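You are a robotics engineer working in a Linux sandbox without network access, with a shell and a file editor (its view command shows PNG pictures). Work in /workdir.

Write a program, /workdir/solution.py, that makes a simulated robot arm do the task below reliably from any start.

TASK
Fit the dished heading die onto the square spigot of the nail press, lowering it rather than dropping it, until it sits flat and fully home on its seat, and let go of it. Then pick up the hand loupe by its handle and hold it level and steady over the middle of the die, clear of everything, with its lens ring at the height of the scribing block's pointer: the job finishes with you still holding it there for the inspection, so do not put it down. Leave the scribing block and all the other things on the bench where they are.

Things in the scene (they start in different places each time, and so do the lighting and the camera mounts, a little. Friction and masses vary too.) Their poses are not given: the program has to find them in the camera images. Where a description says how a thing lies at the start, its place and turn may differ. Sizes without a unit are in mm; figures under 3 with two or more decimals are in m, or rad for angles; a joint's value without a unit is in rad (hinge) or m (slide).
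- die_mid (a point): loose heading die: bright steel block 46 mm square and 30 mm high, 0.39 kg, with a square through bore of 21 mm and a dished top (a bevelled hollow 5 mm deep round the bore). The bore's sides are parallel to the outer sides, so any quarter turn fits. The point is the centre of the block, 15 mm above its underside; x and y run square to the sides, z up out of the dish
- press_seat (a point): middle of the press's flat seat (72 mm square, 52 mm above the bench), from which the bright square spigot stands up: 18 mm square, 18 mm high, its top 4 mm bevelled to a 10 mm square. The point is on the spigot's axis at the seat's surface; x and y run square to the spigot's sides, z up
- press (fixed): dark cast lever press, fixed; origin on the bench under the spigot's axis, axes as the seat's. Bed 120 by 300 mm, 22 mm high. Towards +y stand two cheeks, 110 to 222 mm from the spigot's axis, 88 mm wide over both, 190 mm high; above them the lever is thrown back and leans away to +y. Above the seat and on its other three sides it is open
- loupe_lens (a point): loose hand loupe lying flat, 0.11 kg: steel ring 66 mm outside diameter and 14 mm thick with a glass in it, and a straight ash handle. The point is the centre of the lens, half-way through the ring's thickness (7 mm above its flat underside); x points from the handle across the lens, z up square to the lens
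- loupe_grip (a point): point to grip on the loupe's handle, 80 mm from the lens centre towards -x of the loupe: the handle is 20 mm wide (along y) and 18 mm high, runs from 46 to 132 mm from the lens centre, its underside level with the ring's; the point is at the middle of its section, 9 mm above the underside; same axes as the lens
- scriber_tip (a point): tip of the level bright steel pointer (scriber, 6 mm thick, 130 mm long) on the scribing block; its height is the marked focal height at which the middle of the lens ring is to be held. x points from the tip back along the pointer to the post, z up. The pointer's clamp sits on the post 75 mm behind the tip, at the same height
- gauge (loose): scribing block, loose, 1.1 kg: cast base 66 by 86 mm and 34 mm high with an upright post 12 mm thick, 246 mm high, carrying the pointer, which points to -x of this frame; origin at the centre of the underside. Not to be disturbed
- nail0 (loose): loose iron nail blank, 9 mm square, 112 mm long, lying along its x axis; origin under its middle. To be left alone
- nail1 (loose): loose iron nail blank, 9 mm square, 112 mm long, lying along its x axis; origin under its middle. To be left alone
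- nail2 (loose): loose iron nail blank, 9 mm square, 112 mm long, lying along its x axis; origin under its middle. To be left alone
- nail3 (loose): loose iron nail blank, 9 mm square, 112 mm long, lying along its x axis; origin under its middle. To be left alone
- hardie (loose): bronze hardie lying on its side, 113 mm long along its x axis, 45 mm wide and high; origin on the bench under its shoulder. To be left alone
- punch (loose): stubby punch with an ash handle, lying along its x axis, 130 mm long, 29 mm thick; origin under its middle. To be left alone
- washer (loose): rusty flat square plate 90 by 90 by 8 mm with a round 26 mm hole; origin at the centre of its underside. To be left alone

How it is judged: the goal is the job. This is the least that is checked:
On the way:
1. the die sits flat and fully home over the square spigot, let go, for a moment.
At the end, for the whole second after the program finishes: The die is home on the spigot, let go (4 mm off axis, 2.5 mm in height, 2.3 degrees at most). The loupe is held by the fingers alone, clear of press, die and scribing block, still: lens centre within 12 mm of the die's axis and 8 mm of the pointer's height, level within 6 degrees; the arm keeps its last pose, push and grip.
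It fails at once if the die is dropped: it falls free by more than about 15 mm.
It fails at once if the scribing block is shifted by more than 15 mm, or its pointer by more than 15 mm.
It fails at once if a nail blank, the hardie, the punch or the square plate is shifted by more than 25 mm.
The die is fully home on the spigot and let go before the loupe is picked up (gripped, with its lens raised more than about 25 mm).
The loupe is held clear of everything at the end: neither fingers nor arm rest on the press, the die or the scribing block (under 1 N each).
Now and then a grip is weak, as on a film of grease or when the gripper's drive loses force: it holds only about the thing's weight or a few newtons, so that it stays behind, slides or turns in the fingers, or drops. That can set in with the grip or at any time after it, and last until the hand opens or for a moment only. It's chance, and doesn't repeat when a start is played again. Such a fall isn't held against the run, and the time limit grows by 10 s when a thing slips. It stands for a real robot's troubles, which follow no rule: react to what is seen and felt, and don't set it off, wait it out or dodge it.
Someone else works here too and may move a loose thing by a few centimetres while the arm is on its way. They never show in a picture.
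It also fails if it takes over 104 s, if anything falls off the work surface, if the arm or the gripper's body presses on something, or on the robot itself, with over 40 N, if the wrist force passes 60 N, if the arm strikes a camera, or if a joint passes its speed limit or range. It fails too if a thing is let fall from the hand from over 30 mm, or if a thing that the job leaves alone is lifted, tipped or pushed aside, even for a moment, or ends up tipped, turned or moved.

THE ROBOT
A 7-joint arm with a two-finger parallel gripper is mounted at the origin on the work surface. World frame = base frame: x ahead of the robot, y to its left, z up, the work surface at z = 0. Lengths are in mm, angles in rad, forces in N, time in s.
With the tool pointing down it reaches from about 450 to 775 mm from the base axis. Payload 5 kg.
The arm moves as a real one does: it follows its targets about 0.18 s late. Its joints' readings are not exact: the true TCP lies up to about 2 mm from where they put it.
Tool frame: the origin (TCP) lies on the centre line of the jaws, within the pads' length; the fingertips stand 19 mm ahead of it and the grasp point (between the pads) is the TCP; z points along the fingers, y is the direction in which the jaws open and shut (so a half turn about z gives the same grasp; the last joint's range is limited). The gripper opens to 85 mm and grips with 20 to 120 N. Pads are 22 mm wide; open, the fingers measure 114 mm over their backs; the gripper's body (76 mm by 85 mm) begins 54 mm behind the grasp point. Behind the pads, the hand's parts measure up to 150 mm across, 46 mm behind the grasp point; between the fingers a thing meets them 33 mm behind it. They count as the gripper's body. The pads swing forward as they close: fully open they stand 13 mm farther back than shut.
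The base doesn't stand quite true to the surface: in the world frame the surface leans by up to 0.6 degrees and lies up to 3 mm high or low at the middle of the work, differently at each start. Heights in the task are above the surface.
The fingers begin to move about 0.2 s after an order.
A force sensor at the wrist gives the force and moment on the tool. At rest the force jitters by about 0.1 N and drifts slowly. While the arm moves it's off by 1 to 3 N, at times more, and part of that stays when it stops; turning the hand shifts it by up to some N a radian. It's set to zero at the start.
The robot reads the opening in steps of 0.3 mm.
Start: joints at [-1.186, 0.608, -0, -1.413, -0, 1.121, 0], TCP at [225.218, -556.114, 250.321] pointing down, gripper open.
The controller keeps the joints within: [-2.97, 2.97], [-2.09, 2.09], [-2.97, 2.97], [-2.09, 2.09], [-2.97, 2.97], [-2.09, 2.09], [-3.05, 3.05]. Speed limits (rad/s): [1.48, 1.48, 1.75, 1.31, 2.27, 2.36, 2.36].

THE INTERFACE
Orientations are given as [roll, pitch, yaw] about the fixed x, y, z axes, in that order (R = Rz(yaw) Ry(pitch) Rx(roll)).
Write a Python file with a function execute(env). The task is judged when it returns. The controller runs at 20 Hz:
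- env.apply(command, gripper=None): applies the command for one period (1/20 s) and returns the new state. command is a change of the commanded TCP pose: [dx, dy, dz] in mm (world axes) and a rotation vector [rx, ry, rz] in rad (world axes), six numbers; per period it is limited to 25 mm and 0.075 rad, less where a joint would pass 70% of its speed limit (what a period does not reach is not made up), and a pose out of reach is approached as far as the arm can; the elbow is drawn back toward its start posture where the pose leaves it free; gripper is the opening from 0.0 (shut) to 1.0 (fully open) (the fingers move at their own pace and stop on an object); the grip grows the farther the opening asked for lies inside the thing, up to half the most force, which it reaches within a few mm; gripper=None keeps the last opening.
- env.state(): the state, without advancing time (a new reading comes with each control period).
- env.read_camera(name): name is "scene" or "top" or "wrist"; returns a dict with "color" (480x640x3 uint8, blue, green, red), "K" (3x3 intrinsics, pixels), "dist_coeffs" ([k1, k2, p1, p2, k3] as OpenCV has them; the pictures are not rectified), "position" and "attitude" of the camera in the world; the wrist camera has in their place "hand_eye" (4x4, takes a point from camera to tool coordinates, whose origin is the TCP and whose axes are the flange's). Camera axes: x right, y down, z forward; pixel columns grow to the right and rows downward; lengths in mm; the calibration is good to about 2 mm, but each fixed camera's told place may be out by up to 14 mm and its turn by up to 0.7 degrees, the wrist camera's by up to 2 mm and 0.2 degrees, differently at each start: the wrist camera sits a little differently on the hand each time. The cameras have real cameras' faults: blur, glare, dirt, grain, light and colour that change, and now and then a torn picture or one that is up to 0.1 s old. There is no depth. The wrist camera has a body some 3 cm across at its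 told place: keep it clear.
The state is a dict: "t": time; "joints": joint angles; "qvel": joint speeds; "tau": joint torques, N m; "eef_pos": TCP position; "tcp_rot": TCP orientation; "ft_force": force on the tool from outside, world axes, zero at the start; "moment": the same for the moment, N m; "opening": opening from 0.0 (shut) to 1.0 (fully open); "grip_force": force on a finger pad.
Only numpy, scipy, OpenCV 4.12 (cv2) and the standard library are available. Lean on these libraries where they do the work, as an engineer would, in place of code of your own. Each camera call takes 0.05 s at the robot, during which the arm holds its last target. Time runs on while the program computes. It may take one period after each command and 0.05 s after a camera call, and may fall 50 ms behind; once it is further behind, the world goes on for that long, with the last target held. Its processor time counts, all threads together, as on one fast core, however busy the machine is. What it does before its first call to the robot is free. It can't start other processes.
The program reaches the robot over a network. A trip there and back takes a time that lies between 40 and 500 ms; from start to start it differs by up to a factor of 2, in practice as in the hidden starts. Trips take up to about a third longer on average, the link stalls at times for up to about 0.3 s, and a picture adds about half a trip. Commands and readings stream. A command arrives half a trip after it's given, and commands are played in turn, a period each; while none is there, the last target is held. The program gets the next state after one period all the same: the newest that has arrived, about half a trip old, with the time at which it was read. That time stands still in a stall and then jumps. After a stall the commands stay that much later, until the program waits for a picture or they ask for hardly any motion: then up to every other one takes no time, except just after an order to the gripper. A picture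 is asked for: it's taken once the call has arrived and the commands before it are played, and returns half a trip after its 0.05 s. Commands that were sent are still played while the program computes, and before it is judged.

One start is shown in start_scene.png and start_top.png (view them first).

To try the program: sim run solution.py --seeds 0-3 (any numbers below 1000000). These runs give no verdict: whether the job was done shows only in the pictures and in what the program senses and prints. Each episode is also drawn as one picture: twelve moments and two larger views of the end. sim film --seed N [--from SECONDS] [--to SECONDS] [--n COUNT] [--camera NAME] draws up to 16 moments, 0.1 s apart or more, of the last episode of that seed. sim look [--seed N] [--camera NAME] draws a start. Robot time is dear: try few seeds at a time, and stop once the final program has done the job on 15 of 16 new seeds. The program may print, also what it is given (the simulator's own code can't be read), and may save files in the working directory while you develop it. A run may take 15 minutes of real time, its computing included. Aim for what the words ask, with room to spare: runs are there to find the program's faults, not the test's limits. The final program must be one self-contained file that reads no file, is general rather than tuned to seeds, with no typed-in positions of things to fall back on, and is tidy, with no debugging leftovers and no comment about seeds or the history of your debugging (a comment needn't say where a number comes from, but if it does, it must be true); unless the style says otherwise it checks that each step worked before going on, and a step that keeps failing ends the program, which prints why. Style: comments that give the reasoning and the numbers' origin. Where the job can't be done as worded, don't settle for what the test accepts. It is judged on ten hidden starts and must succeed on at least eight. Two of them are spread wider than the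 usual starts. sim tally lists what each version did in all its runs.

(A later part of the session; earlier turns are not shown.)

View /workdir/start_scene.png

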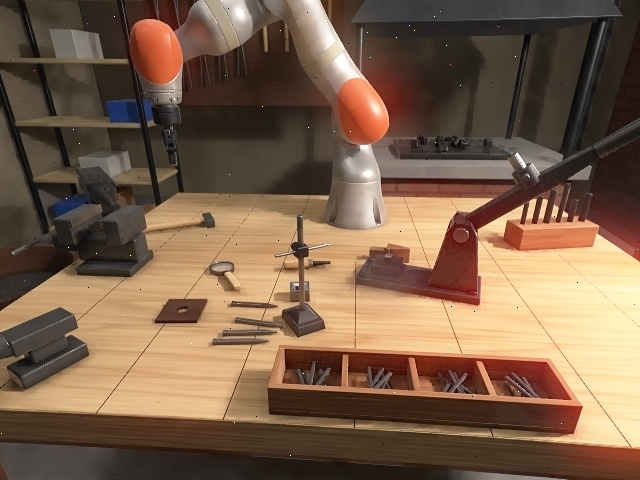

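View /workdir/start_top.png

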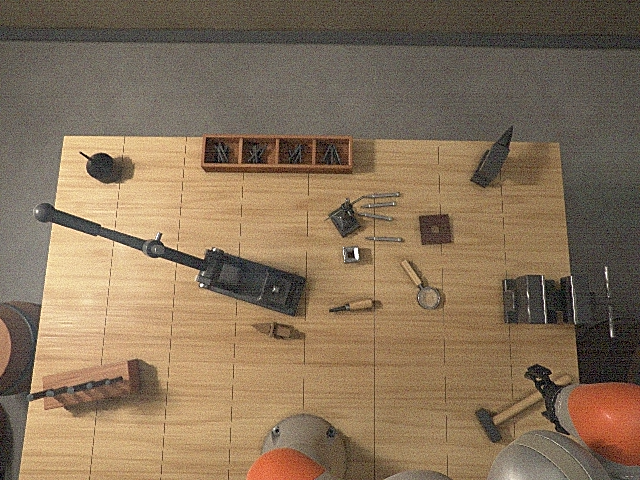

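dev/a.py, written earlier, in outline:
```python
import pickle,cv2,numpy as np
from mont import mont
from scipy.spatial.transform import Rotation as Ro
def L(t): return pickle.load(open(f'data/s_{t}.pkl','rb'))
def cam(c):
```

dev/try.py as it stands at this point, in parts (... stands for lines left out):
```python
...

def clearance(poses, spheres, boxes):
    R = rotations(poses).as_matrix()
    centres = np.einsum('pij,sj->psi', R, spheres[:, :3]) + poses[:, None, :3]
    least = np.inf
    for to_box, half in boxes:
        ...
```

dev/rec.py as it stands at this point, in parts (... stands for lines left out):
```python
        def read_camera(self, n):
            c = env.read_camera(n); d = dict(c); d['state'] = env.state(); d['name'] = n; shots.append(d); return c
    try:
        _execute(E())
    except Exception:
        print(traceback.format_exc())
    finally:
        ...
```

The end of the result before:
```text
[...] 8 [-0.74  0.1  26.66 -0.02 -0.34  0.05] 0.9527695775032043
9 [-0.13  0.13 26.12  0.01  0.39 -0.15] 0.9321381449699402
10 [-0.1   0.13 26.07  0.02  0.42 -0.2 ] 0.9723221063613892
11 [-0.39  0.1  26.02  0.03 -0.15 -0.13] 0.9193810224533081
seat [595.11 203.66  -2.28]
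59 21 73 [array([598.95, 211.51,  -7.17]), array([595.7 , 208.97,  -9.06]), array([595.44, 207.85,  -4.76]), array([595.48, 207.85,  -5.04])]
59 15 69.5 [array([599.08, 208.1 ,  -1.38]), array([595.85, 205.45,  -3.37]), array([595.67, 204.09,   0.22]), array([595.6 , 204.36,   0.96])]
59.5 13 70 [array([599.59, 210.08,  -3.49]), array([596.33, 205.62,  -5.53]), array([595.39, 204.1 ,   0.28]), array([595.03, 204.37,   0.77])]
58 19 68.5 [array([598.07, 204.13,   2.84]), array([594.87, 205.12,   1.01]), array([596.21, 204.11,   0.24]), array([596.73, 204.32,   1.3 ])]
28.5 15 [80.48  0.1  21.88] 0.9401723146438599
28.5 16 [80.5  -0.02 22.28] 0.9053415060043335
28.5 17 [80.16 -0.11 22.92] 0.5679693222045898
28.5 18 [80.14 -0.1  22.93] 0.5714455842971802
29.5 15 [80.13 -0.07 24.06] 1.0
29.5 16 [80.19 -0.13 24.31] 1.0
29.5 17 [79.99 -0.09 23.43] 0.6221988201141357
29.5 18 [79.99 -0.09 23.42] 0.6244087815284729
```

```bash
cd /workdir; cat > solution.py <<'E'
"""Fit the heading die on the press's spigot, then hold the loupe over it at the pointer's height.

Everything is measured with the wrist camera, by fitting edge models to its pictures. A survey
from above finds things to a few mm. Each is measured again from close by, with the hand already
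turned as it will work, so that the errors of the camera's mount and of the joint readings are
the same for the held thing and for its goal, and cancel. Lengths are in mm, angles in rad.
"""
import cv2
import numpy as np
from scipy.ndimage import maximum_filter
from scipy.optimize import least_squares
from scipy.spatial.transform import Rotation

cv2.setNumThreads(1)  # all threads are charged to the robot's clock, so more gain nothing


class Failure(Exception):
    """The job cannot go on; the message says why."""


# ------------------------------------------------------------------------------------- frames

def frame(pos=(0, 0, 0), yaw=0.0, pitch=0.0, roll=0.0):
    T = np.eye(4)
    T[:3, :3] = Rotation.from_euler('xyz', [roll, pitch, yaw]).as_matrix()
    T[:3, 3] = pos
    return T


def carry(T, points):
    return np.asarray(points) @ T[:3, :3].T + T[:3, 3]


def relative(A, B):
    return np.linalg.inv(A) @ B


def yaw_of(T):
    return np.arctan2(T[1, 0], T[0, 0])


def pitch_of(T):
    return -np.arcsin(T[2, 0])


def apart(A, B):
    """Distance and angle between two frames."""
    return np.linalg.norm(A[:3, 3] - B[:3, 3]), Rotation.from_matrix(relative(A, B)[:3, :3]).magnitude()


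def wrap(angle):
    return (angle + np.pi) % (2 * np.pi) - np.pi


def tool_frame(state):
    roll, pitch, yaw = state['tcp_rot']
    return frame(state['eef_pos'], yaw, pitch, roll)


def corners(xs, ys, zs):
    return np.array([[x, y, z] for x in xs for y in ys for z in zs], float)


# ----------------------------------------------------------------------------------- pictures

class View:
    """A rectified wrist picture and the pose it was taken from.

    Both channels are logarithmic, so exposure drops out. `grey` is near 0 on wood, lit or
    shaded, and near 1 on metal that faces up (upright metal mirrors the bench and looks like
    wood, so the models use the outlines of top faces). `light` tells bright steel from cast iron.
    """

    def __init__(self, shot, state):
        self.K = shot['K']
        self.tool = tool_frame(state)
        self.to_eye = np.linalg.inv(self.tool @ shot['hand_eye'])
        image = cv2.undistort(cv2.medianBlur(shot['color'], 3), self.K, shot['dist_coeffs'])
        image = np.log(cv2.GaussianBlur(image.astype(np.float32), (0, 0), 0.8) + 2)
        self.inside = np.zeros(image.shape[:2], np.uint8)
        self.inside[7:-7, 7:-7] = 1
        self.free = self.inside.copy()
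        self.hide_hand(85 * state['opening'])
        warmth = image[..., 2] - image[..., 0]
        # Wood is the warmest large area: log(red / blue) is 0.5 to 0.7 on it.
        self.warmth = warmth / max(np.percentile(warmth[self.free > 0][::7], 70), 0.25)
        self.grey = np.clip(1 - self.warmth, 0, 1)
        self.light = image.mean(axis=2)

    def project(self, points):
        p = carry(self.to_eye, points)
        return p[..., :2] / np.maximum(p[..., 2:], 1) * np.diag(self.K)[:2] + self.K[:2, 2]

    def hide(self, points):
        """Ignore the part of the picture that a convex body covers."""
        hull = cv2.convexHull(self.project(points).astype(np.int32))
        cv2.fillConvexPoly(self.free, hull, 0)
        cv2.polylines(self.free, [hull], True, 0, 6)

    def hide_hand(self, gap):
        """Hide palm, pads and links; the sizes were matched to the hand's outline in pictures."""
        tip, half = 19 - 13 * (gap / 85) ** 2, gap / 2
        parts = [corners((-14, 14), (-45, 45), (-54, -70))]
        for s in (-1, 1):
            parts += [np.vstack([corners((-12, 12), (s * half, s * (half + 9)), (tip + 1, tip - 38)),
                                 corners((-14, 14), (s * half, s * (half + 28)), (tip - 42,))]),
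                      np.vstack([corners((-19, 19), (s * (half - 2), s * (half + 28)), (tip - 38,)),
                                 corners((-19, 19), (s * 10, s * 75), (-68,))])]
        for part in parts:
            self.hide(carry(self.tool, part))


def sample(image, uv):
    flat = uv.reshape(len(uv), -1, 2).astype(np.float32)
    return cv2.remap(image, flat, None, cv2.INTER_LINEAR).reshape(uv.shape[:-1])


# -------------------------------------------------------------------------------- edge models

# What lies on the left of an edge, seen from above: something greyer, something brighter,
# either of the two, or just something different in brightness.
GREY, BRIGHT, STEEL, ANY = range(4)
STEPS = (np.arange(5) + 0.5) / 5  # a piece of edge is averaged over five points against grain
CLEAR_EDGE = 0.3                  # contrast at which a piece counts in full


def line(a, b, kind, pieces):
    a, b = np.array(a, float), np.array(b, float)
    along = np.tile((b - a) / np.linalg.norm(b - a), (5, 1))
    return [(a + np.outer((i + STEPS) / pieces, b - a), along, kind) for i in range(pieces)]


def rectangle(hx, hy, z, kind, pieces, hole=False):
    c = [(hx, -hy, z), (hx, hy, z), (-hx, hy, z), (-hx, -hy, z)][::-1 if hole else 1]
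    return [piece for i in range(4) for piece in line(c[i - 1], c[i], kind, pieces)]


def circle(r, z, kind, pieces):
    arcs = [2 * np.pi * (i + STEPS) / pieces for i in range(pieces)]
    return [(np.c_[r * np.cos(a), r * np.sin(a), np.full(5, z)],
             np.c_[-np.sin(a), np.cos(a), np.zeros(5)], kind) for a in arcs]


def strip(x0, x1, half, z, kind, pieces):
    return (line((x0, -half, z), (x1, -half, z), kind, pieces)
            + line((x1, half, z), (x0, half, z), kind, pieces))


class Model:
    """Pieces of edge in a thing's frame, whose origin is on its underside."""

    def __init__(self, *edges, in_hand=False):
        self.points, self.along, self.kind = (np.array(c) for c in zip(*sum(edges, [])))
        self.in_hand = in_hand  # its edges run along the pads, so the hand's mask is not used


def die_top(kind):
    return rectangle(22.7, 22.7, 30, kind, 4) + rectangle(10.3, 10.3, 25, kind, 2, hole=True)


# Sizes are the task's, less the chamfers; those it does not give were measured in pictures.
HANDLE_EDGES = strip(-128, -52, 9.5, 14, ANY, 5)
BED_EDGES = (line((-58, 100, 20), (-58, -68.3, 20), GREY, 8) + line((-58, -68.3, 20), (58, -68.3, 20), GREY, 6)
             + line((58, -68.3, 20), (58, 100, 20), GREY, 8))
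DIE = Model(die_top(GREY))
DIE_ON_PRESS = Model(die_top(STEEL))
HELD_DIE = Model(die_top(STEEL), line((23, -22, 0.4), (23, 22, 0.4), ANY, 4),
                 *(line((23, y, 2), (23, y, 28), ANY, 2) for y in (-23, 23)), in_hand=True)
RING = Model(circle(32.7, 13, GREY, 16))
HANDLE = Model(HANDLE_EDGES, strip(-45, -35, 6, 10, GREY, 1))
LOUPE = Model(circle(32.7, 13, GREY, 16), HANDLE_EDGES)
HELD_LOUPE = Model(circle(32.7, 13, STEEL, 16))
BED = Model(BED_EDGES)
PRESS = Model(BED_EDGES, rectangle(35, 35, 52, ANY, 3), rectangle(9, 9, 66, BRIGHT, 2))
SPIGOT = Model(rectangle(9, 9, 66, BRIGHT, 3))
BASE = Model(rectangle(32, 42, 13, GREY, 4))
POST_TOP = Model(circle(5.8, 245.5, GREY, 8))
POINTER = Model(strip(-54, -16, 2.8, 0, GREY, 4), strip(16, 54, 2.8, 0, GREY, 4))

ON_BENCH = (10, 10, 4, 0, 0, 0.15)  # doubt in x, y, z, roll, pitch, yaw of a thing lying flat


def edge_profiles(model, T, view, reach):
    """Contrast across each piece of edge, at every half pixel up to `reach` from its place."""
    uv = view.project(carry(T, model.points))
    normal = (view.project(carry(T, model.points + model.along)) - uv)[..., ::-1] * [-1, 1]
    normal /= np.linalg.norm(normal, axis=-1, keepdims=True) + 1e-9
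    seen = sample(view.inside if model.in_hand else view.free, uv).all(axis=1)
    offsets = np.arange(-reach - 1.5, reach + 1.6, 0.5)
    at = uv[:, :, None] + normal[:, :, None] * offsets[:, None]
    grey, light = (p[:, :-6] - p[:, 6:] for p in (sample(view.grey, at).mean(axis=1),
                                                  2 * sample(view.light, at).mean(axis=1)))
    contrast = np.choose(model.kind[:, None], [grey, light, np.maximum(grey, light), np.abs(light)])
    return uv[:, 2], normal[:, 2], seen, offsets[3:-3], contrast


def support(model, T, views):
    """The share of the model's visible edges that the pictures bear out (0 if few are visible)."""
    profiles = [edge_profiles(model, T, view, 1) for view in views]
    contrast = np.concatenate([c[seen].max(axis=1) for _, _, seen, _, c in profiles])
    if len(contrast) < 0.5 * len(model.kind):
        return 0.0
    return float(np.clip(contrast / CLEAR_EDGE, 0, 1).mean())


def fit(model, start, views, doubt, reaches=(8, 4, 2)):
    """Pull a pose onto the pictures' edges, searching ever nearer. A doubt of 0 fixes that axis."""
    doubt = np.array(doubt, float)
    free = doubt > 0

    def pose(x):
        d = np.zeros(6)
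        d[free] = x * doubt[free]
        return start @ frame(d[:3], d[5], d[4], d[3])

    def residuals(x, found, scale):
        points = carry(pose(x), model.points[:, 2])
        miss = np.concatenate([weight * ((view.project(points) * normal).sum(axis=1) - place)
                               for view, normal, place, weight in found])
        # Cauchy loss on the edges only (hidden or mistaken ones fade out), 0.7 px being usual.
        return np.r_[np.sign(miss) * scale * np.sqrt(np.log1p((miss / scale) ** 2)) / 0.7, x]

    x = np.zeros(free.sum())
    for reach in reaches:
        found = []
        for view in views:
            uv, normal, seen, offsets, contrast = edge_profiles(model, pose(x), view, reach)
            best = np.argmax(contrast * np.exp(-0.5 * (offsets / reach) ** 2), axis=1)
            top = contrast[np.arange(len(best)), best]
            peak = np.maximum(contrast - 0.6 * top[:, None], 0) * (abs(offsets - offsets[best, None]) <= 1.5)
            place = (uv * normal).sum(axis=1) + peak @ offsets / (peak.sum(axis=1) + 1e-9)
            found.append((view, normal, place, np.clip(top / CLEAR_EDGE, 0, 1) * seen))
        x = least_squares(residuals, x, args=(found, reach / 4), method='lm', xtol=1e-3, ftol=1e-3).x
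    return pose(x)


def best_of(model, poses, views, least=0.0):
    scores = [support(model, T, views) for T in poses]
    return poses[np.argmax(scores)] if scores and max(scores) >= least else None


# ------------------------------------------------------------------------------ finding things

CELL = 3.0
GRID = np.dstack(np.meshgrid(np.arange(280, 900, CELL), np.arange(-560, 560, CELL)))  # all in reach


def candidates(model, views, degrees, count):
    """Rough poses: the model's outline is correlated with a plan of the bench's greyness."""
    ground = np.dstack([GRID, np.full(GRID.shape[:2], model.points[0, 0, 2])])
    total, seen = np.zeros((2, *GRID.shape[:2]), np.float32)
    for view in views:
        uv = view.project(ground)
        free = sample(view.free, uv)
        total += free * sample(view.grey, uv)
        seen += free
    plan = cv2.GaussianBlur(total / np.maximum(seen, 1), (0, 0), 0.7)
    points = model.points.reshape(-1, 3)
    outward = np.cross(model.along.reshape(-1, 3), [0, 0, 1])
    half = int(np.linalg.norm(points[:, :2], axis=1).max() / CELL) + 4
    best, best_yaw = np.full(plan.shape, -1.0), np.zeros(plan.shape)
    for yaw in np.radians(degrees):
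        kernel = np.zeros((2 * half + 1,) * 2, np.float32)
        for side in (-1, 1):
            p = np.rint(carry(frame(yaw=yaw), points + 3.5 * side * outward) / CELL).astype(int) + half
            np.add.at(kernel, (p[:, 1], p[:, 0]), -side / len(points))
        score = cv2.filter2D(plan, -1, kernel, borderType=cv2.BORDER_CONSTANT)
        best_yaw[score > best] = yaw
        best = np.maximum(best, score)
    peaks = (best == maximum_filter(best, 9)) & (best > 0.1)
    return [frame((*GRID[peaks][i], 0), best_yaw[peaks][i]) for i in np.argsort(-best[peaks])[:count]]


def find_die(views):
    rough = candidates(DIE, views, range(0, 90, 10), 4)
    return best_of(DIE, [fit(DIE, T, views, ON_BENCH) for T in rough], views, 0.75)


def find_loupe(views):
    poses = []
    for T in candidates(RING, views, [0], 3):
        T = fit(RING, T, views, (10, 10, 4, 0, 0, 0))
        if support(RING, T, views) > 0.65:
            T = best_of(HANDLE, [T @ frame(yaw=a) for a in np.radians(range(0, 360, 2))], views)
            if support(HANDLE, T, views) > 0.45:
                poses.append(fit(LOUPE, T, views, ON_BENCH, (4, 2)))
    return best_of(LOUPE, poses, views, 0.75)


def find_press(views):
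    rough = candidates(BED, views, range(-90, 90, 4), 4)
    poses = [fit(PRESS, fit(BED, T, views, ON_BENCH), views, ON_BENCH, (4, 2)) for T in rough]
    return best_of(PRESS, poses, views, 0.65)


def find_gauge(views):
    rough = candidates(BASE, views, range(0, 180, 8), 4)
    return best_of(BASE, [fit(BASE, T, views, ON_BENCH) for T in rough], views, 0.68)


def pointer_height(gauge, views):
    """Measured down from the post's top, whose height is known: errors of the views cancel."""
    top = fit(POST_TOP, gauge, views, (5, 5, 5, 0, 0, 0), (12, 6, 3))
    pointer = best_of(POINTER, [top @ frame((0, 0, h)) for h in range(80, 236, 2)], views)
    pointer = fit(POINTER, pointer, views, (0, 1, 5, 0, 0, 0.05), (6, 3, 2))
    print('   top', top[:3, 3], support(POST_TOP, top, views), 'ptr', pointer[:3, 3], support(POINTER, pointer, views))  #DBG
    if support(POST_TOP, top, views) < 0.5 or support(POINTER, pointer, views) < 0.5:
        return None
    return pointer[2, 3] - top[2, 3]


def clutter(T, views, near, far):
    """The share of the two fingers' landing places, near..far along T's y, that is not bare wood."""
    across = np.linspace(near, far, 7)
    spots = carry(T, corners(np.linspace(-15, 15, 9), np.r_[across, -across], (12,)))
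    odd = seen = 0.0
    for view in views:
        uv = view.project(spots)
        free = sample(view.free, uv)
        odd += (free * (abs(sample(view.warmth, uv) - 0.95) > 0.3)).sum()
        seen += free.sum()
    return odd / max(seen, 1)


# ------------------------------------------------------------------------- reach and clearance
# A hand pose is (x, y, z, yaw, pitch): pointing down, turned, then leant about the jaws' axis.
# The yaw is not wrapped, so that a straight line between poses respects the last joint's range.

JOINT_RANGE = np.array([2.97, 2.09, 2.97, 2.09, 2.97, 2.09, 3.05])
JOINT_SPEED = np.array([1.48, 1.48, 1.75, 1.31, 2.27, 2.36, 2.36])
SHOULDER, UPPER_ARM, FOREARM, WRIST_TO_TCP = 360, 420, 400, 280.4  # these give the start pose


def pose_frame(pose):
    return frame(pose[:3], pose[3], pose[4], np.pi)


def hand_pose(position, yaw, pitch=0.0):
    """The pose whose yaw is within half a turn of the middle of the last joint's range."""
    bearing = np.arctan2(position[1], position[0])
    return np.r_[position, bearing + wrap(yaw - bearing), pitch]


def shifted(pose, offset):
    return pose + np.r_[offset, 0, 0]


def raised(pose, height):
    return shifted(pose, (0, 0, height))


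def backed_off(pose, distance):
    return shifted(pose, -distance * pose_frame(pose)[:3, 2])


def rotations(poses):
    return Rotation.from_euler('xyz', np.c_[np.full(len(poses), np.pi), poses[:, 4], poses[:, 3]]).as_matrix()


def joints(poses):
    """Joint angles with the elbow upright, which is where the controller draws it."""
    R = rotations(poses)
    wrist = poses[:, :3] - WRIST_TO_TCP * R[:, :, 2] - [0, 0, SHOULDER]
    span = np.linalg.norm(wrist, axis=1)
    bend = np.arccos(np.clip((span**2 - UPPER_ARM**2 - FOREARM**2) / (2 * UPPER_ARM * FOREARM), -1, 1))
    q1 = np.arctan2(wrist[:, 1], wrist[:, 0])
    q2 = np.arccos(wrist[:, 2] / span) - np.arctan2(FOREARM * np.sin(bend), UPPER_ARM + FOREARM * np.cos(bend))
    M = Rotation.from_euler('ZY', np.c_[q1, q2 + bend]).inv().as_matrix() @ R
    q7 = q1 - poses[:, 3]
    q7 += wrap(np.arctan2(-M[:, 2, 1], M[:, 2, 0]) - q7)
    return np.c_[q1, q2, 0 * q1, -bend, np.arctan2(M[:, 1, 2], M[:, 0, 2]), np.arccos(M[:, 2, 2]), q7]


def reachable(poses):
    """Inside the joints' ranges and away from a straight elbow or wrist."""
    q = joints(poses)
    return (abs(q) < JOINT_RANGE - 0.04).all() and (q[:, 3] < -0.3).all() and (q[:, 5] > 0.25).all()


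def hand_spheres(gap):
    """Spheres (x, y, z, radius in the tool frame) round body, flange, wrist, camera and fingers."""
    spheres = [(0, 0, -90, 45), (0, 0, -130, 45), (0, 0, -175, 53), (0, 0, -210, 56), (0, 0, -275, 80),
               (74, 14, -123, 24), (50, 7, -130, 24)]
    for s in (-1, 1):
        spheres += [(0, s * (gap / 2 + 3), 5, 12), (0, s * (gap / 2 + 6), -17, 14),
                    (0, s * (gap / 2 + 13), -42, 21), (0, s * (gap / 4 + 24), -68, 22)]
    return np.array(spheres, float)


def box(T, xs, ys, zs):
    low, high = np.array([xs, ys, zs], float).T
    return np.linalg.inv(T @ frame((low + high) / 2)), (high - low) / 2


def clearance(poses, spheres, boxes):
    centres = np.einsum('pij,sj->psi', rotations(poses), spheres[:, :3]) + poses[:, None, :3]
    gaps = [np.linalg.norm(np.maximum(abs(carry(to_box, centres)) - half, 0), axis=-1) - spheres[:, 3]
            for to_box, half in boxes]
    return np.min(gaps, initial=np.inf)


def routes(start, goal):
    """Ways from start to goal, shortest first: straight, higher up, or drawn in towards the base."""
    ways = [[start, goal]]
    for z in (0, 130, 200, 330):
        for pull in (0, 40, 80, 140):
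            low = [shifted(p, np.r_[-pull * p[:2] / np.linalg.norm(p[:2]), 0]) for p in (start, goal)]
            a, b = (raised(p, max(z - p[2], 0)) for p in low)
            ways += [[start, *via, goal] for via in ([a], [b], [(a + b) / 2], [a, b], [low[0], a, b, low[1]])]
    return sorted(ways, key=lambda w: np.linalg.norm(np.diff(w, axis=0)[:, :3], axis=1).sum() + 40 * len(w))


# ------------------------------------------------------------------------------------- the arm

PERIOD = 0.05


class Arm:
    """Keeps track of the commanded pose, as the controller takes only changes of it."""

    def __init__(self, env):
        self.env = env
        self.state = env.state()
        self.sent = tool_frame(self.state)
        self.pose = hand_pose(self.sent[:3, 3], yaw_of(self.sent))

    @property
    def time(self):
        return self.state['t']

    @property
    def gap(self):
        return 85 * self.state['opening']

    @property
    def force(self):
        return np.array(self.state['ft_force'])

    @property
    def measured(self):
        T = tool_frame(self.state)
        return np.r_[T[:3, 3], self.pose[3] + wrap(yaw_of(T) - self.pose[3]), pitch_of(T)]

    def step(self, pose=None, gripper=None):
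        if pose is not None:
            self.pose = pose
        T = pose_frame(self.pose)
        turn = Rotation.from_matrix(T[:3, :3] @ self.sent[:3, :3].T).as_rotvec()
        self.state = self.env.apply(np.r_[T[:3, 3] - self.sent[:3, 3], turn], gripper)
        self.sent = T

    def wait(self, seconds):
        for _ in range(round(seconds / PERIOD)):
            self.step()

    def move(self, goal, speed=400, stop=lambda: False):
        """Go straight, easing in and out; False if `stop` cut it short.

        The peak rate is 1.5 times the mean. It is kept below the controller's limits (1.5 rad/s,
        70% of joint speed), since what they cut off is lost, and to 1.2 m/s^2.
        """
        start, change = self.pose, goal - self.pose
        length = np.linalg.norm(change[:3])
        if abs(change).max() < 1e-6:
            return True
        rates = abs(np.diff(joints(np.linspace(start, goal, 11)), axis=0)).max(axis=0) * 10
        seconds = max(1.5 * length / speed, 1.5 * np.linalg.norm(change[3:]) / 1.35,
                      1.5 * (rates / (0.6 * JOINT_SPEED)).max(), np.sqrt(6 * length / 1200))
        for u in np.linspace(0, 1, int(seconds / PERIOD) + 3)[1:]:
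            self.step(start + change * u * u * (3 - 2 * u))
            if stop():
                return False
        return True

    def advance(self, goal, speed):
        """Move in among things; on meeting one, go back at once and return False."""
        start, rest = self.pose, self.force
        if self.move(goal, speed, lambda: np.linalg.norm(self.force - rest) > 12):
            return True
        self.move(start)
        return False

    def creep(self, floor, lead, rest):
        """Sink to height `floor`; stop early and return the force if one is felt, else None.

        The command never runs more than `lead` ahead of the last reading. The arm gives about
        1 mm to 35 N (measured against the bench), so this bounds the force however slow the link.
        """
        deadline = self.time + 8
        while self.measured[2] > floor + 0.2 and self.time < deadline:
            if np.linalg.norm(self.force - rest) > 4.5:
                return self.force - rest
            z = max(floor, self.measured[2] - lead, self.pose[2] - lead / 4)
            self.step(raised(self.pose, min(z - self.pose[2], 0)))
        return None

    def off_target(self):
        distance, angle = apart(tool_frame(self.state), self.sent)
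        return max(distance, 150 * angle)

    def look(self, settle=0.4):
        """A picture from rest, so that neither the link's delay nor a stale frame matters."""
        self.wait(settle)
        for _ in range(4):
            shot = self.env.read_camera('wrist')
            self.state = self.env.state()
            # Joints 1, 3 and 5 go on turning for a while as the elbow drifts back.
            if self.off_target() < 0.3 or abs(np.array(self.state['qvel'])[[1, 3, 5, 6]]).max() < 0.015:
                break
            self.wait(0.15)
        view = View(shot, self.state)
        if self.off_target() > 1:  # the controller cut a move short: make up for it
            print('   off target', self.off_target())  #DBG
            goal, self.pose, self.sent = self.pose, self.measured, tool_frame(self.state)
            self.move(goal)
        return view

    def open_to(self, gap):
        self.step(gripper=gap / 85)

    def work_fingers(self, gap):
        """Order an opening and wait until the fingers have moved and stopped again."""
        self.open_to(gap)
        first = last = self.gap
        start = since = self.time
        while self.time < start + 2.5:
            self.step()
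            if abs(self.gap - last) > 0.4 or abs(self.gap - first) < 1:
                since, last = self.time, self.gap
            elif self.time > since + 0.15:
                return


# ------------------------------------------------------------------------------------- the job

SEAT, SPIGOT_TOP = 52, 70
DIE_WIDTH, HANDLE_WIDTH = 46, 20
# The fingertips, 17 to 19 ahead of the TCP, stay 8 above the die's underside and 4 above the bench
# at the handle. The jaws open 8 wider than the thing on each side, to fit in between its neighbours.
DIE_GRIP, LOUPE_GRIP = np.array([0, 0, 25.0]), np.array([-80, 0, 23.0])
DIE_GAP, LOUPE_GAP = DIE_WIDTH + 16, HANDLE_WIDTH + 16
LENS = np.array([0, 0, 7.0])
ROOM = 25       # clearance sought from press and scribing block
TRIES = 4
TIME_LIMIT = 104
# From these poses the camera looks straight down on 840 by 420 mm. Three cover the usual reach
# and the rest its margins. The fingertips pass 140 mm above the scribing block's post.
SURVEY = [np.array([x, y, z, 0, -0.28]) for x, y, z in (
    (490, -250, 410), (490, -30, 410), (490, 190, 410),
    (640, 100, 380), (620, -200, 380), (400, -400, 440), (440, -100, 470))]
NOTHING = np.zeros((0, 4))


class Job:
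    def __init__(self, env):
        self.arm = Arm(env)
        self.press = self.gauge = self.height = self.die = self.loupe = None
        self.views = []       # the survey's pictures
        self.load = NOTHING   # spheres round the thing carried
        self.die_home = False

    def say(self, text):
        print(f'{self.arm.time:5.1f} s  {text}')

    # ---- getting about

    def obstacles(self):
        boxes = []
        if self.press is not None:
            P = self.press
            top, half = (SEAT + 30, 23) if self.die_home else (SPIGOT_TOP, 9)
            boxes += [box(P, (-60, 60), (-70, 230), (0, 28)), box(P, (-36, 36), (-36, 36), (0, SEAT)),
                      box(P, (-half, half), (-half, half), (0, top)), box(P, (-50, 50), (110, 222), (0, 195)),
                      box(P @ frame((0, 166, 160), roll=0.65), (-35, 35), (0, 700), (-40, 60))]  # lever
        if self.gauge is not None:
            # Tip and clamp knob are allowed for on both sides, so the block's half turn is moot.
            G = self.gauge
            low, high = (80, 230) if self.height is None else (self.height, self.height)
            boxes += [box(G, (-33, 33), (-43, 43), (0, 20)), box(G, (-20, 20), (-25, 25), (0, 34)),
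                      box(G, (-6, 6), (-6, 6), (0, 246)), box(G, (-75, 75), (-3, 3), (low - 3, high + 3)),
                      box(G, (-14, 14), (-28, 28), (low - 14, high + 14))]
        return boxes

    def room(self, path, gap, load=NOTHING, boxes=None):
        """The least clearance along a path; -inf if the arm cannot follow it."""
        poses = np.vstack([np.linspace(a, b, 3 + int(np.linalg.norm(b - a) / 15 + abs(b[3] - a[3]) * 6))
                           for a, b in zip(path, path[1:])])
        if not reachable(poses):
            return -np.inf
        return clearance(poses, np.vstack([hand_spheres(gap), load]), boxes or self.obstacles())

    def travel(self, goal, gap, stop=lambda: False):
        """Take the shortest roomy way. Both ends must be above the loose things on the bench."""
        start, boxes = self.arm.pose, self.obstacles()
        wanted = max(5, min(ROOM, *(self.room([p, p], gap, self.load, boxes) - 2 for p in (start, goal))))
        most, best = -np.inf, None
        for way in routes(start, goal):
            room = self.room(way, gap, self.load, boxes)
            if room > most:
                most, best = room, way
            if room >= wanted:
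                break
        print('   travel', goal, most, len(best or []))  #DBG
        if most < 3:
            raise Failure('there is no clear way to the next pose')
        return all(self.arm.move(pose, stop=stop) for pose in best[1:])

    def look_from(self, pose):
        self.travel(pose, self.arm.gap)
        return self.arm.look()

    def search(self, find, name, poses=SURVEY):
        """Look from one survey pose after another, nearest first, until the thing shows."""
        for pose in sorted(poses, key=lambda p: np.linalg.norm(p[:2] - self.arm.pose[:2])):
            found = find([self.look_from(pose)])
            if found is not None:
                return found
        raise Failure(f'the {name} is not to be seen where it could be picked up or used')

    def locate(self, find, name):
        found = find(self.views)
        return self.search(find, name) if found is None else found

    # ---- survey

    def measure_pointer(self):
        """Triangulate from two places 200 mm apart across the pointer, both on the robot's side."""
        across = self.gauge[:2, 1] * np.sign(self.gauge[1, 1])
        for back, sides in ((80, (100, -100)), (110, (-60, 60))):
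            views = []
            for side in sides:
                eye = np.r_[self.gauge[:2, 3] - [back, 0] + side * across, 480]
                eye[0] = max(eye[0], 530)  # nearer in, the elbow is at its stop
                pitch = min(-0.02 - np.arctan2(self.gauge[0, 3] - eye[0], eye[2] - 150), -0.2)
                views.append(self.look_from(np.r_[eye - carry(frame(pitch=pitch), [74, -14, 123]), 0, pitch]))
            self.views += views
            self.gauge = fit(BASE, self.gauge, self.views, ON_BENCH, (4, 2))
            self.height = pointer_height(self.gauge, views)
            if self.height is not None:
                return
        raise Failure("the pointer's height could not be measured")

    def survey(self):
        self.views = [self.look_from(pose) for pose in SURVEY[:3]]
        self.press = self.locate(find_press, 'press')
        self.gauge = self.locate(find_gauge, 'scribing block')
        self.measure_pointer()
        self.die = self.locate(find_die, 'die')
        self.loupe = self.locate(find_loupe, 'loupe')
        self.say(f'all found; the pointer is {self.height:.1f} mm above the bench')
        for n, m in (('gauge', BASE), ('press', PRESS), ('die', DIE), ('loupe', LOUPE)):  #DBG
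            T = getattr(self, n); print('  ', n, np.r_[T[:3, 3], yaw_of(T), support(m, T, self.views)])  #DBG

    # ---- picking up

    def reach_for(self, name, thing, model, find, plan, gap):
        """Bring the open fingers round a thing; return its pose and the hand's.

        It may have been moved meanwhile. So it is found afresh from 90 mm off, where the view is
        wide, and confirmed from 35 mm, the last place where the fingertips are still above it.
        """
        arm, views = self.arm, self.views
        arm.open_to(gap)
        for _ in range(TRIES):
            grasp, thing = plan(thing, views)
            self.travel(backed_off(grasp, 90), gap)
            views = [arm.look()]
            thing = find(views)
            if thing is None and self.room([arm.pose, backed_off(grasp, 190)], gap) > 10:
                views = [self.look_from(backed_off(grasp, 190))]
                thing = find(views)
            if thing is None:
                thing = self.search(find, name)
                continue
            grasp, thing = plan(thing, views)
            self.travel(backed_off(grasp, 60), gap)
            arm.move(backed_off(grasp, 35), 150)
            view = arm.look()
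            near = fit(model, thing, [view], ON_BENCH)
            print('   far', thing[:3, 3], 'near', near[:3, 3], support(model, near, [view]))  #DBG
            if support(model, near, [view]) > 0.7 and apart(near, thing)[0] < 7:
                tool = near @ relative(thing, pose_frame(grasp))
                grasp = np.r_[tool[:3, 3], grasp[3:]]
                if arm.advance(grasp, 70):
                    return near, grasp
            self.say(f'the {name} is not where it was')
            arm.move(backed_off(grasp, 90))
        raise Failure(f'the fingers could not be brought round the {name}')

    def lost(self, width):
        return self.arm.gap < width - 7

    # ---- the die

    def seat_poses(self, held, turn):
        """The hand with the die home, and where it looks from: 40 aside, so that the spigot shows."""
        tool = self.press @ frame((0, 0, SEAT), turn * np.pi / 2) @ np.linalg.inv(held)
        home = hand_pose(tool[:3, 3], yaw_of(tool), pitch_of(tool))
        return home, shifted(home, (-40 * np.cos(home[3]), -40 * np.sin(home[3]), 45))

    def best_seating(self, held, yaw_now):
        """Score and number of the quarter turn that leaves most room for least turning."""
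        options = []
        for turn in range(4):
            home, aside = self.seat_poses(held, turn)
            room = self.room([aside, raised(home, 45), raised(home, 20), backed_off(home, 70)], DIE_GAP)
            options.append((min(room, ROOM) - 2 * abs(home[3] - yaw_now), turn))
        return max(options)

    def plan_die_grasp(self, die, views):
        """Choose among four turns, leaning the hand if pointer or press is in the way.

        The lean is about the jaws' axis, so the pads stay flat on the die, and is kept until the
        die is home. Returns the hand's pose and the die's frame, turned to match it.
        """
        options = []
        for turn in range(4):
            T = die @ frame(yaw=turn * np.pi / 2)
            crowded = clutter(T, views, 32, 50)
            for pitch in (0, 0.15, -0.15, 0.3, -0.3, 0.42, -0.42, 0.55):
                grasp = hand_pose(carry(T, DIE_GRIP), yaw_of(T), pitch)
                room = self.room([grasp, backed_off(grasp, 90)], DIE_GAP)
                if room > 3:
                    seating = self.best_seating(relative(pose_frame(grasp), T), grasp[3])[0]
                    cost = 20 * abs(pitch) + 2 * abs(grasp[3] - self.arm.pose[3]) + 40 * crowded
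                    options.append((min(room, ROOM, seating + 5) - cost, grasp, T, room, crowded))
                    if room >= ROOM and pitch == 0:
                        break
        if not options:
            raise Failure('there is no room to grip the die')
        print('   die plan', max(options, key=lambda o: o[0])[:2], max(options, key=lambda o: o[0])[3:], sorted({round(o[4], 2) for o in options}))  #DBG
        return max(options, key=lambda o: o[0])[1:3]

    def die_in_hand(self, view, held):
        """The die's frame in the tool's, None if it is gone. The jaws let it only slide and pitch."""
        if self.lost(DIE_WIDTH):
            return None
        doubt = (4, 2, 4, 0.005, 0.1, 0.02)
        T = fit(HELD_DIE, view.tool @ held, [view], doubt, (10, 5, 2))
        if support(HELD_DIE, T, [view]) < 0.8:
            slid = [view.tool @ held @ frame((0, 0, 25 - drop), pitch=pitch) @ frame((0, 0, -25))
                    for drop in (0, 5, 10, 15) for pitch in (-0.2, 0, 0.2)]
            T = best_of(HELD_DIE, [fit(HELD_DIE, S, [view], doubt, (10, 5, 2)) for S in slid], [view], 0.65)
        if T is not None: print('   held die', relative(view.tool, T)[:3, 3], pitch_of(T), support(HELD_DIE, T, [view]), self.arm.gap, self.arm.state['grip_force'])  #DBG
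        return None if T is None else relative(view.tool, T)

    def let_go_of_die(self, pose):
        self.arm.work_fingers(DIE_GAP)
        self.arm.move(backed_off(pose, 70))

    def pick_die(self):
        """Grip the die and lift it; return its frame in the tool's, or None if the grip failed."""
        arm = self.arm
        self.die, grasp = self.reach_for('die', self.die, DIE, find_die, self.plan_die_grasp, DIE_GAP)
        arm.work_fingers(DIE_WIDTH - 16)
        gripped = self.die_in_hand(arm.look(0), relative(pose_frame(grasp), self.die))
        if gripped is not None:
            arm.move(raised(grasp, 10), 60)  # a trial lift, too low for a fall to do harm
            held = self.die_in_hand(arm.look(), gripped)
            if held is not None and apart(held, gripped)[0] < 2 and apart(held, gripped)[1] < 0.05:
                arm.move(backed_off(grasp, 80))
                return held
            arm.advance(raised(grasp, 3), 30)
            arm.creep(grasp[2] + 0.3, 0.8, arm.force)
        self.say('the die did not come up firmly')
        self.let_go_of_die(grasp)
        return None

    def sight_spigot(self, view, held):
        """Measure the press in the picture that shows the held die."""
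        view.hide(carry(view.tool @ held, corners((-25, 25), (-25, 25), (-2, 32))))
        press = fit(PRESS, self.press, [view], ON_BENCH, (14, 7, 3))
        if support(PRESS, press, [view]) < 0.55:
            press = find_press([view])
        if press is None:
            return False
        spigot = fit(SPIGOT, press, [view], (1, 1, 0, 0, 0, 0), (4, 2))
        print('   press', press[:3, 3], support(PRESS, press, [view]), 'spigot', spigot[:3, 3], support(SPIGOT, spigot, [view]))  #DBG
        if support(SPIGOT, spigot, [view]) < 0.5:
            return False
        self.press = spigot
        return True

    def lower_die(self, home):
        """Feel the way down the spigot to the seat; False if the die is held up above it."""
        arm = self.arm
        arm.move(raised(home, 30), 150)
        arm.move(raised(home, 21), 40)
        arm.wait(0.7)
        rest = arm.force
        # Slowly over the bevel (18 to 14 up), faster along the shank, slowest on to the seat.
        for floor, lead in ((12.5, 1.3), (3, 4.0), (-4, 0.75)):
            for _ in range(5):
                force = arm.creep(home[2] + floor, lead, rest)
                height = arm.measured[2] - home[2]
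                if force is None:
                    break
                print('   felt', force, height, arm.time)  #DBG
                side = np.linalg.norm(force[:2])
                if side < 0.5 * force[2]:
                    arm.move(raised(arm.pose, arm.measured[2] - arm.pose[2]))
                    return height < 5
                # Bevel or shank pushes sideways: yield by most of the bore's 1.5 mm of play.
                arm.move(shifted(arm.pose, np.r_[force[:2] / side, arm.measured[2] + 0.3 - arm.pose[2]]))
                arm.wait(0.8)
            else:
                return False
        return True  # no seat felt: the die must have slid in the fingers, which the picture will show

    def seat_die(self, held):
        """Carry the die to the press, lower it home and let go; False if it was lost on the way."""
        arm = self.arm
        turn = self.best_seating(held, arm.pose[3])[1]
        for _ in range(TRIES):
            self.load = np.c_[carry(held, corners((-12, 12), (-12, 12), (12,))), np.full(4, 17)]
            self.travel(self.seat_poses(held, turn)[1], DIE_WIDTH, lambda: self.lost(DIE_WIDTH))
            self.load = NOTHING
            view = arm.look()
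            seen = self.die_in_hand(view, held)
            if self.lost(DIE_WIDTH):
                return False
            if seen is None or not self.sight_spigot(view, seen):
                continue
            held = seen
            home = self.seat_poses(held, turn)[0]
            arm.move(raised(home, 45))
            if self.lower_die(home):
                self.let_go_of_die(arm.pose)
                return True
            self.say('the die is held up on the spigot')
            arm.move(raised(home, 45), 100)
        raise Failure('the die could not be lowered over the spigot')

    def die_is_home(self):
        """Look at the die as left. On the spigot's top, or askew on it, it would stand 14 or more high."""
        for _ in range(2):
            view = self.arm.look()
            seat = self.press @ frame((0, 0, SEAT))
            die = fit(DIE_ON_PRESS, seat, [view], (3, 3, 4, 0, 0, 0.1))
            print('   seated', relative(seat, die)[:3, 3], support(DIE_ON_PRESS, die, [view]))  #DBG
            if support(DIE_ON_PRESS, die, [view]) > 0.7 and apart(seat, die)[0] < 5:
                self.die = die
                return True
        return False

    def fit_die(self):
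        arm = self.arm
        for _ in range(TRIES):
            held = self.pick_die()
            if held is None:
                continue
            if self.seat_die(held) and self.die_is_home():
                self.die_home = True
                self.say('the die is home and let go')
                return
            self.say('the die slipped from the fingers')
            arm.open_to(DIE_GAP)
            self.die = self.search(find_die, 'die')
        raise Failure('the die kept slipping')

    # ---- the loupe

    def plan_loupe_grasp(self, loupe, views):
        """Grip with the camera on the lens's side, where it can watch the ring.

        The last joint lacks 0.15 rad of a half turn each way; there the jaws turn the loupe a little.
        """
        options = []
        for along in (0, 12, -15):
            T = loupe @ frame(LOUPE_GRIP * [1, 1, 0] + [along, 0, 0])
            grasp = hand_pose(carry(T, LOUPE_GRIP * [0, 0, 1]), yaw_of(T))
            q7 = joints(grasp[None])[0, 6]
            grasp[3] += q7 - np.clip(q7, -2.98, 2.98)
            for pitch in (0, 0.2, -0.2):
                pose = np.r_[grasp[:4], pitch]
                room = self.room([pose, backed_off(pose, 90)], LOUPE_GAP)
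                if room > 3:
                    cost = 40 * clutter(T, views, 18, 36) + 0.4 * abs(along) + 40 * abs(pitch)
                    options.append((min(room, ROOM) - cost, pose))
        if not options:
            raise Failure('there is no room to grip the loupe')
        print('   loupe plan', max(options, key=lambda o: o[0]))  #DBG
        return max(options, key=lambda o: o[0])[1], loupe

    def loupe_in_hand(self, view, gripped):
        """The loupe's frame in the tool's, None if it is gone.

        The ring's size in the picture gives its distance. As the lens outweighs the handle, a ring
        that has sunk is taken to have swung about the pads.
        """
        if self.lost(HANDLE_WIDTH):
            return None
        pivot = frame((np.linalg.inv(gripped)[0, 3], 0, 10))
        start = view.tool @ gripped @ pivot

        def swung(angle):
            return start @ frame(pitch=angle) @ np.linalg.inv(pivot)

        def ring_at(T):
            return fit(HELD_LOUPE, T, [view], (5, 2, 5, 0, 0, 0), (12, 6, 2))

        T = ring_at(swung(0))
        if support(HELD_LOUPE, T, [view]) < 0.7:
            T = best_of(HELD_LOUPE, [ring_at(swung(a)) for a in np.arange(0, 1, 0.1)], [view], 0.55)
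            if T is None:
                return None
        x, _, z = relative(start, T @ frame((0, 0, 10)))[:3, 3]
        seen = swung(-np.arctan2(z, x))
        seen[:3, 3] += carry(T, LENS) - carry(seen, LENS)
        print('   held loupe', relative(view.tool, seen)[:3, 3], pitch_of(seen), support(HELD_LOUPE, T, [view]), self.arm.gap, self.arm.state['grip_force'])  #DBG
        return relative(view.tool, seen)

    def put_loupe_back(self, grasp):
        """Lay it where it lay. A drooping ring lands first and turns flat as the hand sinks."""
        arm = self.arm
        if arm.pose[2] > grasp[2] + 30:
            self.travel(raised(grasp, 110), HANDLE_WIDTH)
        arm.advance(raised(grasp, 5), 70)
        arm.wait(0.3)
        arm.work_fingers(LOUPE_GAP)
        arm.move(backed_off(grasp, 90))

    def pick_loupe(self):
        """Grip the loupe and lift it; return its frame in the tool's (None if that failed) and the grasp."""
        arm = self.arm
        self.loupe, grasp = self.reach_for('loupe', self.loupe, LOUPE, find_loupe, self.plan_loupe_grasp, LOUPE_GAP)
        arm.work_fingers(HANDLE_WIDTH - 16)
        # It still lies flat, squared up by the jaws: the reference for level.
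        view = arm.look(0)
        grip = relative(self.loupe, pose_frame(grasp))[:3, 3]
        flat = fit(HELD_LOUPE, frame(grasp[:3], grasp[3]) @ frame(-grip), [view], (5, 4, 3, 0, 0, 0), (16, 6, 2))
        print('   flat', relative(view.tool, flat)[:3, 3], support(HELD_LOUPE, flat, [view]))  #DBG
        if not self.lost(HANDLE_WIDTH) and support(HELD_LOUPE, flat, [view]) > 0.6:
            gripped = relative(view.tool, flat)
            arm.move(raised(grasp, 14), 60)
            held = self.loupe_in_hand(arm.look(), gripped)
            if held is not None and apart(held, gripped)[0] < 3:
                arm.move(backed_off(grasp, 90))
                return gripped, grasp
        self.say('the loupe did not come up firmly')
        self.put_loupe_back(grasp)
        return None, grasp

    def inspection_pose(self, held, yaw):
        lens = frame(np.r_[self.die[:2, 3], self.die[2, 3] - SEAT + self.height], yaw)
        tool = lens @ frame(-LENS) @ np.linalg.inv(held)
        return np.r_[tool[:3, 3], yaw + wrap(yaw_of(tool) - yaw), pitch_of(tool)]

    def hold_loupe(self, gripped):
        """Bring the lens over the die; True once pictures a second apart show it steady there."""
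        arm, held = self.arm, gripped
        self.load = np.c_[carry(held, [[0, 0, 7], [-50, 0, 9], [-115, 0, 9]]), [35, 20, 20]]
        poses = [self.inspection_pose(held, yaw) for yaw in np.arange(-3, 3.1, 0.2)]
        goal = max(poses, key=lambda p: min(self.room([p, p], HANDLE_WIDTH, self.load), 2 * ROOM)
                   - 5 * abs(p[3] - arm.pose[3]))
        self.travel(goal, HANDLE_WIDTH, lambda: self.lost(HANDLE_WIDTH))
        steady = 0
        for _ in range(6):
            seen = self.loupe_in_hand(arm.look(0.8 if steady else 0.4), gripped)
            if self.lost(HANDLE_WIDTH):
                break
            # A fresh grip takes about 22 s; without that time, the hand makes up for the droop.
            if seen is None or apart(seen, gripped)[1] > 0.06:
                if arm.time < TIME_LIMIT - 24:
                    break
                if seen is None:
                    continue
            steady = steady + 1 if apart(seen, held)[0] < 1.5 else 0
            if steady == 2:
                return True
            if not steady:
                held = seen
                self.travel(self.inspection_pose(held, goal[3]), HANDLE_WIDTH)
        return False

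    def inspect(self):
        arm = self.arm
        for _ in range(TRIES):
            gripped, grasp = self.pick_loupe()
            if gripped is None:
                continue
            if self.hold_loupe(gripped):
                self.say('the loupe is held level and steady over the die')
                return
            self.say('the loupe slipped in the fingers')
            if self.lost(HANDLE_WIDTH):
                self.load = NOTHING
                arm.open_to(LOUPE_GAP)
                self.loupe = self.search(find_loupe, 'loupe')
            else:
                self.put_loupe_back(grasp)
                self.load = NOTHING
        raise Failure('the loupe kept slipping')


def execute(env):
    job = Job(env)
    try:
        job.survey()
        job.fit_die()
        job.inspect()
    except Failure as why:
        job.say(f'stopped: {why}')
E
python3 - <<'E'
s=open('/workdir/dev/rec.py').read()
s=s.replace("        _execute(E())\n","        _execute(E()); E().read_camera('scene')\n")
open('/workdir/dev/rec.py','w').write(s)
E
cat solution.py dev/rec.py > dev/try.py; sim run dev/try.py --seeds 1-3
```

```text
seed 1: ran (48.18 s, 0.87 s of it while the program computed)
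  peaks (forces smoothed over 0.04 s; joint_speed as a share of its limit): {'wrist_N': 14.78, 'joint_speed': 0.54}
  printed:
       travel [ 490.   -250.    410.      0.     -0.28] inf 2
       travel [490.   -30.   410.     0.    -0.28] inf 2
       travel [490.   190.   410.     0.    -0.28] inf 2
       travel [645.62 190.83 344.64   0.    -0.2 ] 109.30599106121504 2
       travel [622.39  -5.46 340.23   0.    -0.31] 99.38677736185556 2
       top [751.37  77.36  -3.46] 0.9122050404548645 ptr [751.37  77.33 154.69] 0.9614992737770081
     10.7 s  all found; the pointer is 158.2 mm above the bench
       gauge [751.68  78.74   2.2    2.96   0.8 ]
       press [616.37 297.18  -1.04   0.26   0.97]
       die [600.     9.72  -1.07  -0.15   0.96]
       loupe [ 554.6  -188.56   -2.      1.58    0.98]
       die plan (np.float64(22.723817544760625), array([600.  ,   9.72,  23.93,  -0.15,   0.  ])) (np.float64(58.36032892685482), np.float64(0.049206349206349205)) [np.float64(0.0), np.float64(0.05)]
       travel [600.     9.72 113.93  -0.15   0.  ] 58.36032892685482 2
       die plan (np.float64(24.988809800365168), array([601.73,   7.24,  26.45,  -0.16,   0.  ])) (np.float64(57.798955302968764), np.float64(0.0)) [np.float64(0.0), np.float64(0.01)]
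       travel [601.73   7.24  86.45  -0.16   0.  ] 58.36032892685482 2
       far [601.73   7.24   1.45] near [602.02   7.03   0.59] 1.0
       held die [-2.64 -1.27 27.69] 0.03954390497997812 0.9516777992248535 44.71258782201405 62.42900848388672
       held die [-2.98 -1.3  28.09] 0.04458152771326283 0.9465401768684387 44.71258782201405 61.70110926032066
       travel [579.69 286.18 124.15   0.26  -0.04] 26.470961551488017 2
       held die [-2.15 -1.34 27.36] -0.013258254978893304 0.9257851243019104 44.71258782201405 61.662162467837334
       press [614.74 296.67   0.38] 0.9858729839324951 spigot [614.65 296.18   0.38] 0.972679615020752
       felt [1.34 0.2  4.7 ] -2.1487671069178305 30.575
       seated [ 0.56 -0.09  0.15] 1.0
     33.1 s  the die is home and let go
       loupe plan (np.float64(23.22222222222222), array([ 555.6 , -268.55,   21.  ,    1.58,    0.  ]))
       travel [ 555.6  -268.55  111.      1.58    0.  ] 43.80099557121494 2
       loupe plan (np.float64(24.682539682539684), array([ 555.44, -271.25,   21.26,    1.58,    0.  ]))
       travel [ 555.44 -271.25   81.26    1.58    0.  ] 277.17189437120527 2
       far [ 554.9  -191.25   -1.74] near [ 554.99 -191.2    -1.45] 1.0
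       flat [80.08 -1.06 23.94] 1.0
       held loupe [80.06 -0.9  24.98] 0.012790360525457081 1.0 18.474063231850113 58.57952535152435
       travel [618.6  216.22 175.63   1.6    0.  ] 37.63902561818911 2
       held loupe [79.97 -0.9  24.76] 0.010230941461942953 1.0 18.474063231850113 58.58608424663544
       held loupe [79.96 -0.9  24.78] 0.01049401325976493 1.0 18.474063231850113 58.585124015808105
     46.3 s  the loupe is held level and steady over the die
    tag 75683 pictures 18
seed 2: ran (39.82 s, 1.47 s of it while the program computed)
  peaks (forces smoothed over 0.04 s; joint_speed as a share of its limit): {'wrist_N': 1.56, 'joint_speed': 0.4}; upsets: ['die was moved 19 mm at 14.2 s']
  printed:
       travel [ 490.   -250.    410.      0.     -0.28] inf 2
       travel [490.   -30.   410.     0.    -0.28] inf 2
       travel [490.   190.   410.     0.    -0.28] inf 2
       travel [610.1   99.87 339.8    0.    -0.33] 117.40129222482577 2
       travel [640.87 -94.27 344.75   0.    -0.2 ] 100.90303002630384 2
       top [747.43 -11.92  -5.75] 0.7963619828224182 ptr [747.38 -11.73 188.69] 0.8868851661682129
     10.8 s  all found; the pointer is 194.4 mm above the bench
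       gauge [746.09 -10.28  -3.67   0.25   0.82]
       press [525.12  77.08   0.83  -0.25   0.88]
       die [652.41 -28.55  -1.18   1.     0.87]
       loupe [ 402.76 -272.11   -9.34   -2.71    0.97]
       die plan (np.float64(11.427655890512757), array([652.41, -28.55,  23.82,  -2.14,   0.42])) (np.float64(25.727136418471673), np.float64(0.022222222222222223)) [np.float64(0.02), np.float64(0.12)]
       travel [632.57 -59.43 106.    -2.14   0.42] 33.021651046801544 3
       travel [610.54 -93.74 197.31  -2.14   0.42] 39.906704233555104 2
       die plan (np.float64(6.2628942673373516), array([665.07, -40.49,  27.76,  -2.13,   0.42])) (np.float64(16.902610683711607), np.float64(0.05555555555555555)) [np.float64(0.06), np.float64(0.29)]
       travel [652.03 -61.19  82.54  -2.13   0.42] 32.058560763827145 2
       far [665.07 -40.49   2.76] near [666.48 -39.79   0.14] 0.4139746129512787
     19.9 s  the die is not where it was
       die plan (np.float64(6.280388461489384), array([665.07, -40.49,  27.76,  -2.13,   0.42])) (np.float64(16.902610683711607), np.float64(0.05555555555555555)) [np.float64(0.06), np.float64(0.29)]
       travel [645.51 -71.54 109.93  -2.13   0.42] 40.751630215413826 2
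       travel [ 623.77 -106.04  201.24   -2.13    0.42] 40.751630215413826 2
       die plan (np.float64(6.319250172221437), array([665.45, -40.6 ,  28.31,  -2.13,   0.42])) (np.float64(16.631262127244927), np.float64(0.047619047619047616)) [np.float64(0.05), np.float64(0.28)]
       travel [652.48 -61.35  83.1   -2.13   0.42] 31.76974420043618 2
       far [665.45 -40.6    3.31] near [666.6  -39.68   0.17] 0.4106271266937256
     25.7 s  the die is not where it was
       die plan (np.float64(6.326500222483022), array([665.45, -40.6 ,  28.31,  -2.13,   0.42])) (np.float64(16.631262127244927), np.float64(0.047619047619047616)) [np.float64(0.05), np.float64(0.28)]
       travel [646.   -71.73 110.49  -2.13   0.42] 40.623635006625875 2
       travel [ 624.39 -106.3   201.8    -2.13    0.42] 40.623635006625875 2
       die plan (np.float64(5.845403400997959), array([665.78, -40.32,  27.84,  -2.13,   0.42])) (np.float64(16.151456950388514), np.float64(0.047619047619047616)) [np.float64(0.05), np.float64(0.28)]
       travel [652.8  -61.06  82.63  -2.13   0.42] 31.511824031828056 2
       far [665.78 -40.32   2.84] near [666.54 -39.71   0.3 ] 0.4150595963001251
     31.5 s  the die is not where it was
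       die plan (np.float64(5.846695045626609), array([665.78, -40.32,  27.84,  -2.13,   0.42])) (np.float64(16.151456950388514), np.float64(0.047619047619047616)) [np.float64(0.05), np.float64(0.28)]
       travel [646.31 -71.43 110.02  -2.13   0.42] 40.20773324169723 2
       travel [ 624.68 -105.99  201.33   -2.13    0.42] 40.20773324169723 2
       die plan (np.float64(6.247532930422771), array([665.61, -40.49,  28.22,  -2.14,   0.42])) (np.float64(16.563249965426504), np.float64(0.047619047619047616)) [np.float64(0.05), np.float64(0.28)]
       travel [652.52 -61.16  83.    -2.14   0.42] 31.634977252394464 2
       far [665.61 -40.49   3.22] near [666.58 -39.6    0.2 ] 0.40551677346229553
     37.1 s  the die is not where it was
     37.6 s  stopped: the fingers could not be brought round the die
    tag 75594 pictures 18
seed 3: ran (52.47 s, 0.95 s of it while the program computed)
  peaks (forces smoothed over 0.04 s; joint_speed as a share of its limit): {'wrist_N': 21.27, 'joint_speed': 0.54}; upsets: ['die was moved 25 mm at 12.7 s']
  printed:
       travel [ 490.   -250.    410.      0.     -0.28] inf 2
       travel [490.   -30.   410.     0.    -0.28] inf 2
       travel [490.   190.   410.     0.    -0.28] inf 2
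       travel [515.84 -39.49 337.16   0.    -0.44] 148.6165427663628 2
       travel [650.36 -43.56 344.75   0.    -0.2 ] 87.0000478601253 2
       top [674.6  -59.28  -3.71] 0.732423722743988 ptr [675.45 -59.3  161.26] 0.949983537197113
     11.2 s  all found; the pointer is 165.0 mm above the bench
       gauge [678.43 -55.5   -1.44   1.55   0.85]
       press [595.11 204.64  -0.24   0.03   0.9 ]
       die [ 519.77 -152.28   -7.53    0.46    1.  ]
       loupe [ 539.51 -248.94   -6.66    1.06    1.  ]
       die plan (np.float64(21.994272183624428), array([ 519.77, -152.28,   17.47,    0.46,    0.  ])) (np.float64(57.844995385939896), np.float64(0.05197132616487455)) [np.float64(0.02), np.float64(0.05)]
       travel [ 519.77 -152.28  107.47    0.46    0.  ] 57.38169088422707 2
       die plan (np.float64(21.85670271570287), array([ 509.56, -132.8 ,   22.81,   -1.11,    0.  ])) (np.float64(79.82345655078345), np.float64(0.0)) [np.float64(0.0), np.float64(0.17)]
       travel [ 509.56 -132.8    82.81   -1.11    0.  ] 76.49303287231572 2
       far [ 509.56 -132.8    -2.19] near [ 507.56 -136.71   -2.95] 1.0
       held die [-0.6   0.28 26.71] 0.0004831020661825146 0.9811151623725891 44.71258782201405 60.03749191761017
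       held die [-0.48  0.3  26.71] -0.0011868151362242002 0.9681711792945862 44.71258782201405 61.70430779457092
       travel [594.17 244.11 123.47  -1.54   0.  ] 26.47890510308887 3
       held die [-0.95  0.2  27.05] 0.009046003600592073 0.9464991092681885 44.71258782201405 61.697911620140076
       press [593.3  201.09  -0.97] 0.9338797330856323 spigot [592.87 201.22  -0.97] 1.0
       felt [-0.86 -0.89  7.43] -1.6493854451030217 33.525
       seated [-0.28 -0.8   0.93] 1.0
     36.0 s  the die is home and let go
       loupe plan (np.float64(24.05604719764012), array([ 500.64, -318.86,   16.34,    1.06,    0.  ]))
       travel [ 500.64 -318.86  106.34    1.06    0.  ] 34.35467296913058 2
       loupe plan (np.float64(25.0), array([ 503.56, -319.79,   18.24,    1.07,    0.  ]))
       travel [ 503.56 -319.79   78.24    1.07    0.  ] 158.90678435420102 2
       far [ 542.22 -249.74   -4.76] near [ 542.33 -249.71   -5.17] 0.9825689792633057
       flat [80.15 -0.01 23.67] 1.0
       held loupe [80.53 -0.19 24.73] 0.013152508922703077 1.0 18.20632318501171 58.62513542175293
       travel [549.32 132.98 181.61   1.     0.  ] 44.384329716015245 2
       held loupe [79.81 -0.15 24.27] 0.007633088028773639 1.0 18.20632318501171 58.6285400390625
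       held loupe [79.83 -0.12 24.23] 0.007084451185831833 1.0 18.20632318501171 58.6286598443985
     50.6 s  the loupe is held level and steady over the die
    tag 75680 pictures 18
seed 1 drawn, picture: /workdir/pics/film_10_1.png
seed 2 drawn, picture: /workdir/pics/film_10_2.png
seed 3 drawn, picture: /workdir/pics/film_10_3.png
3 run
```

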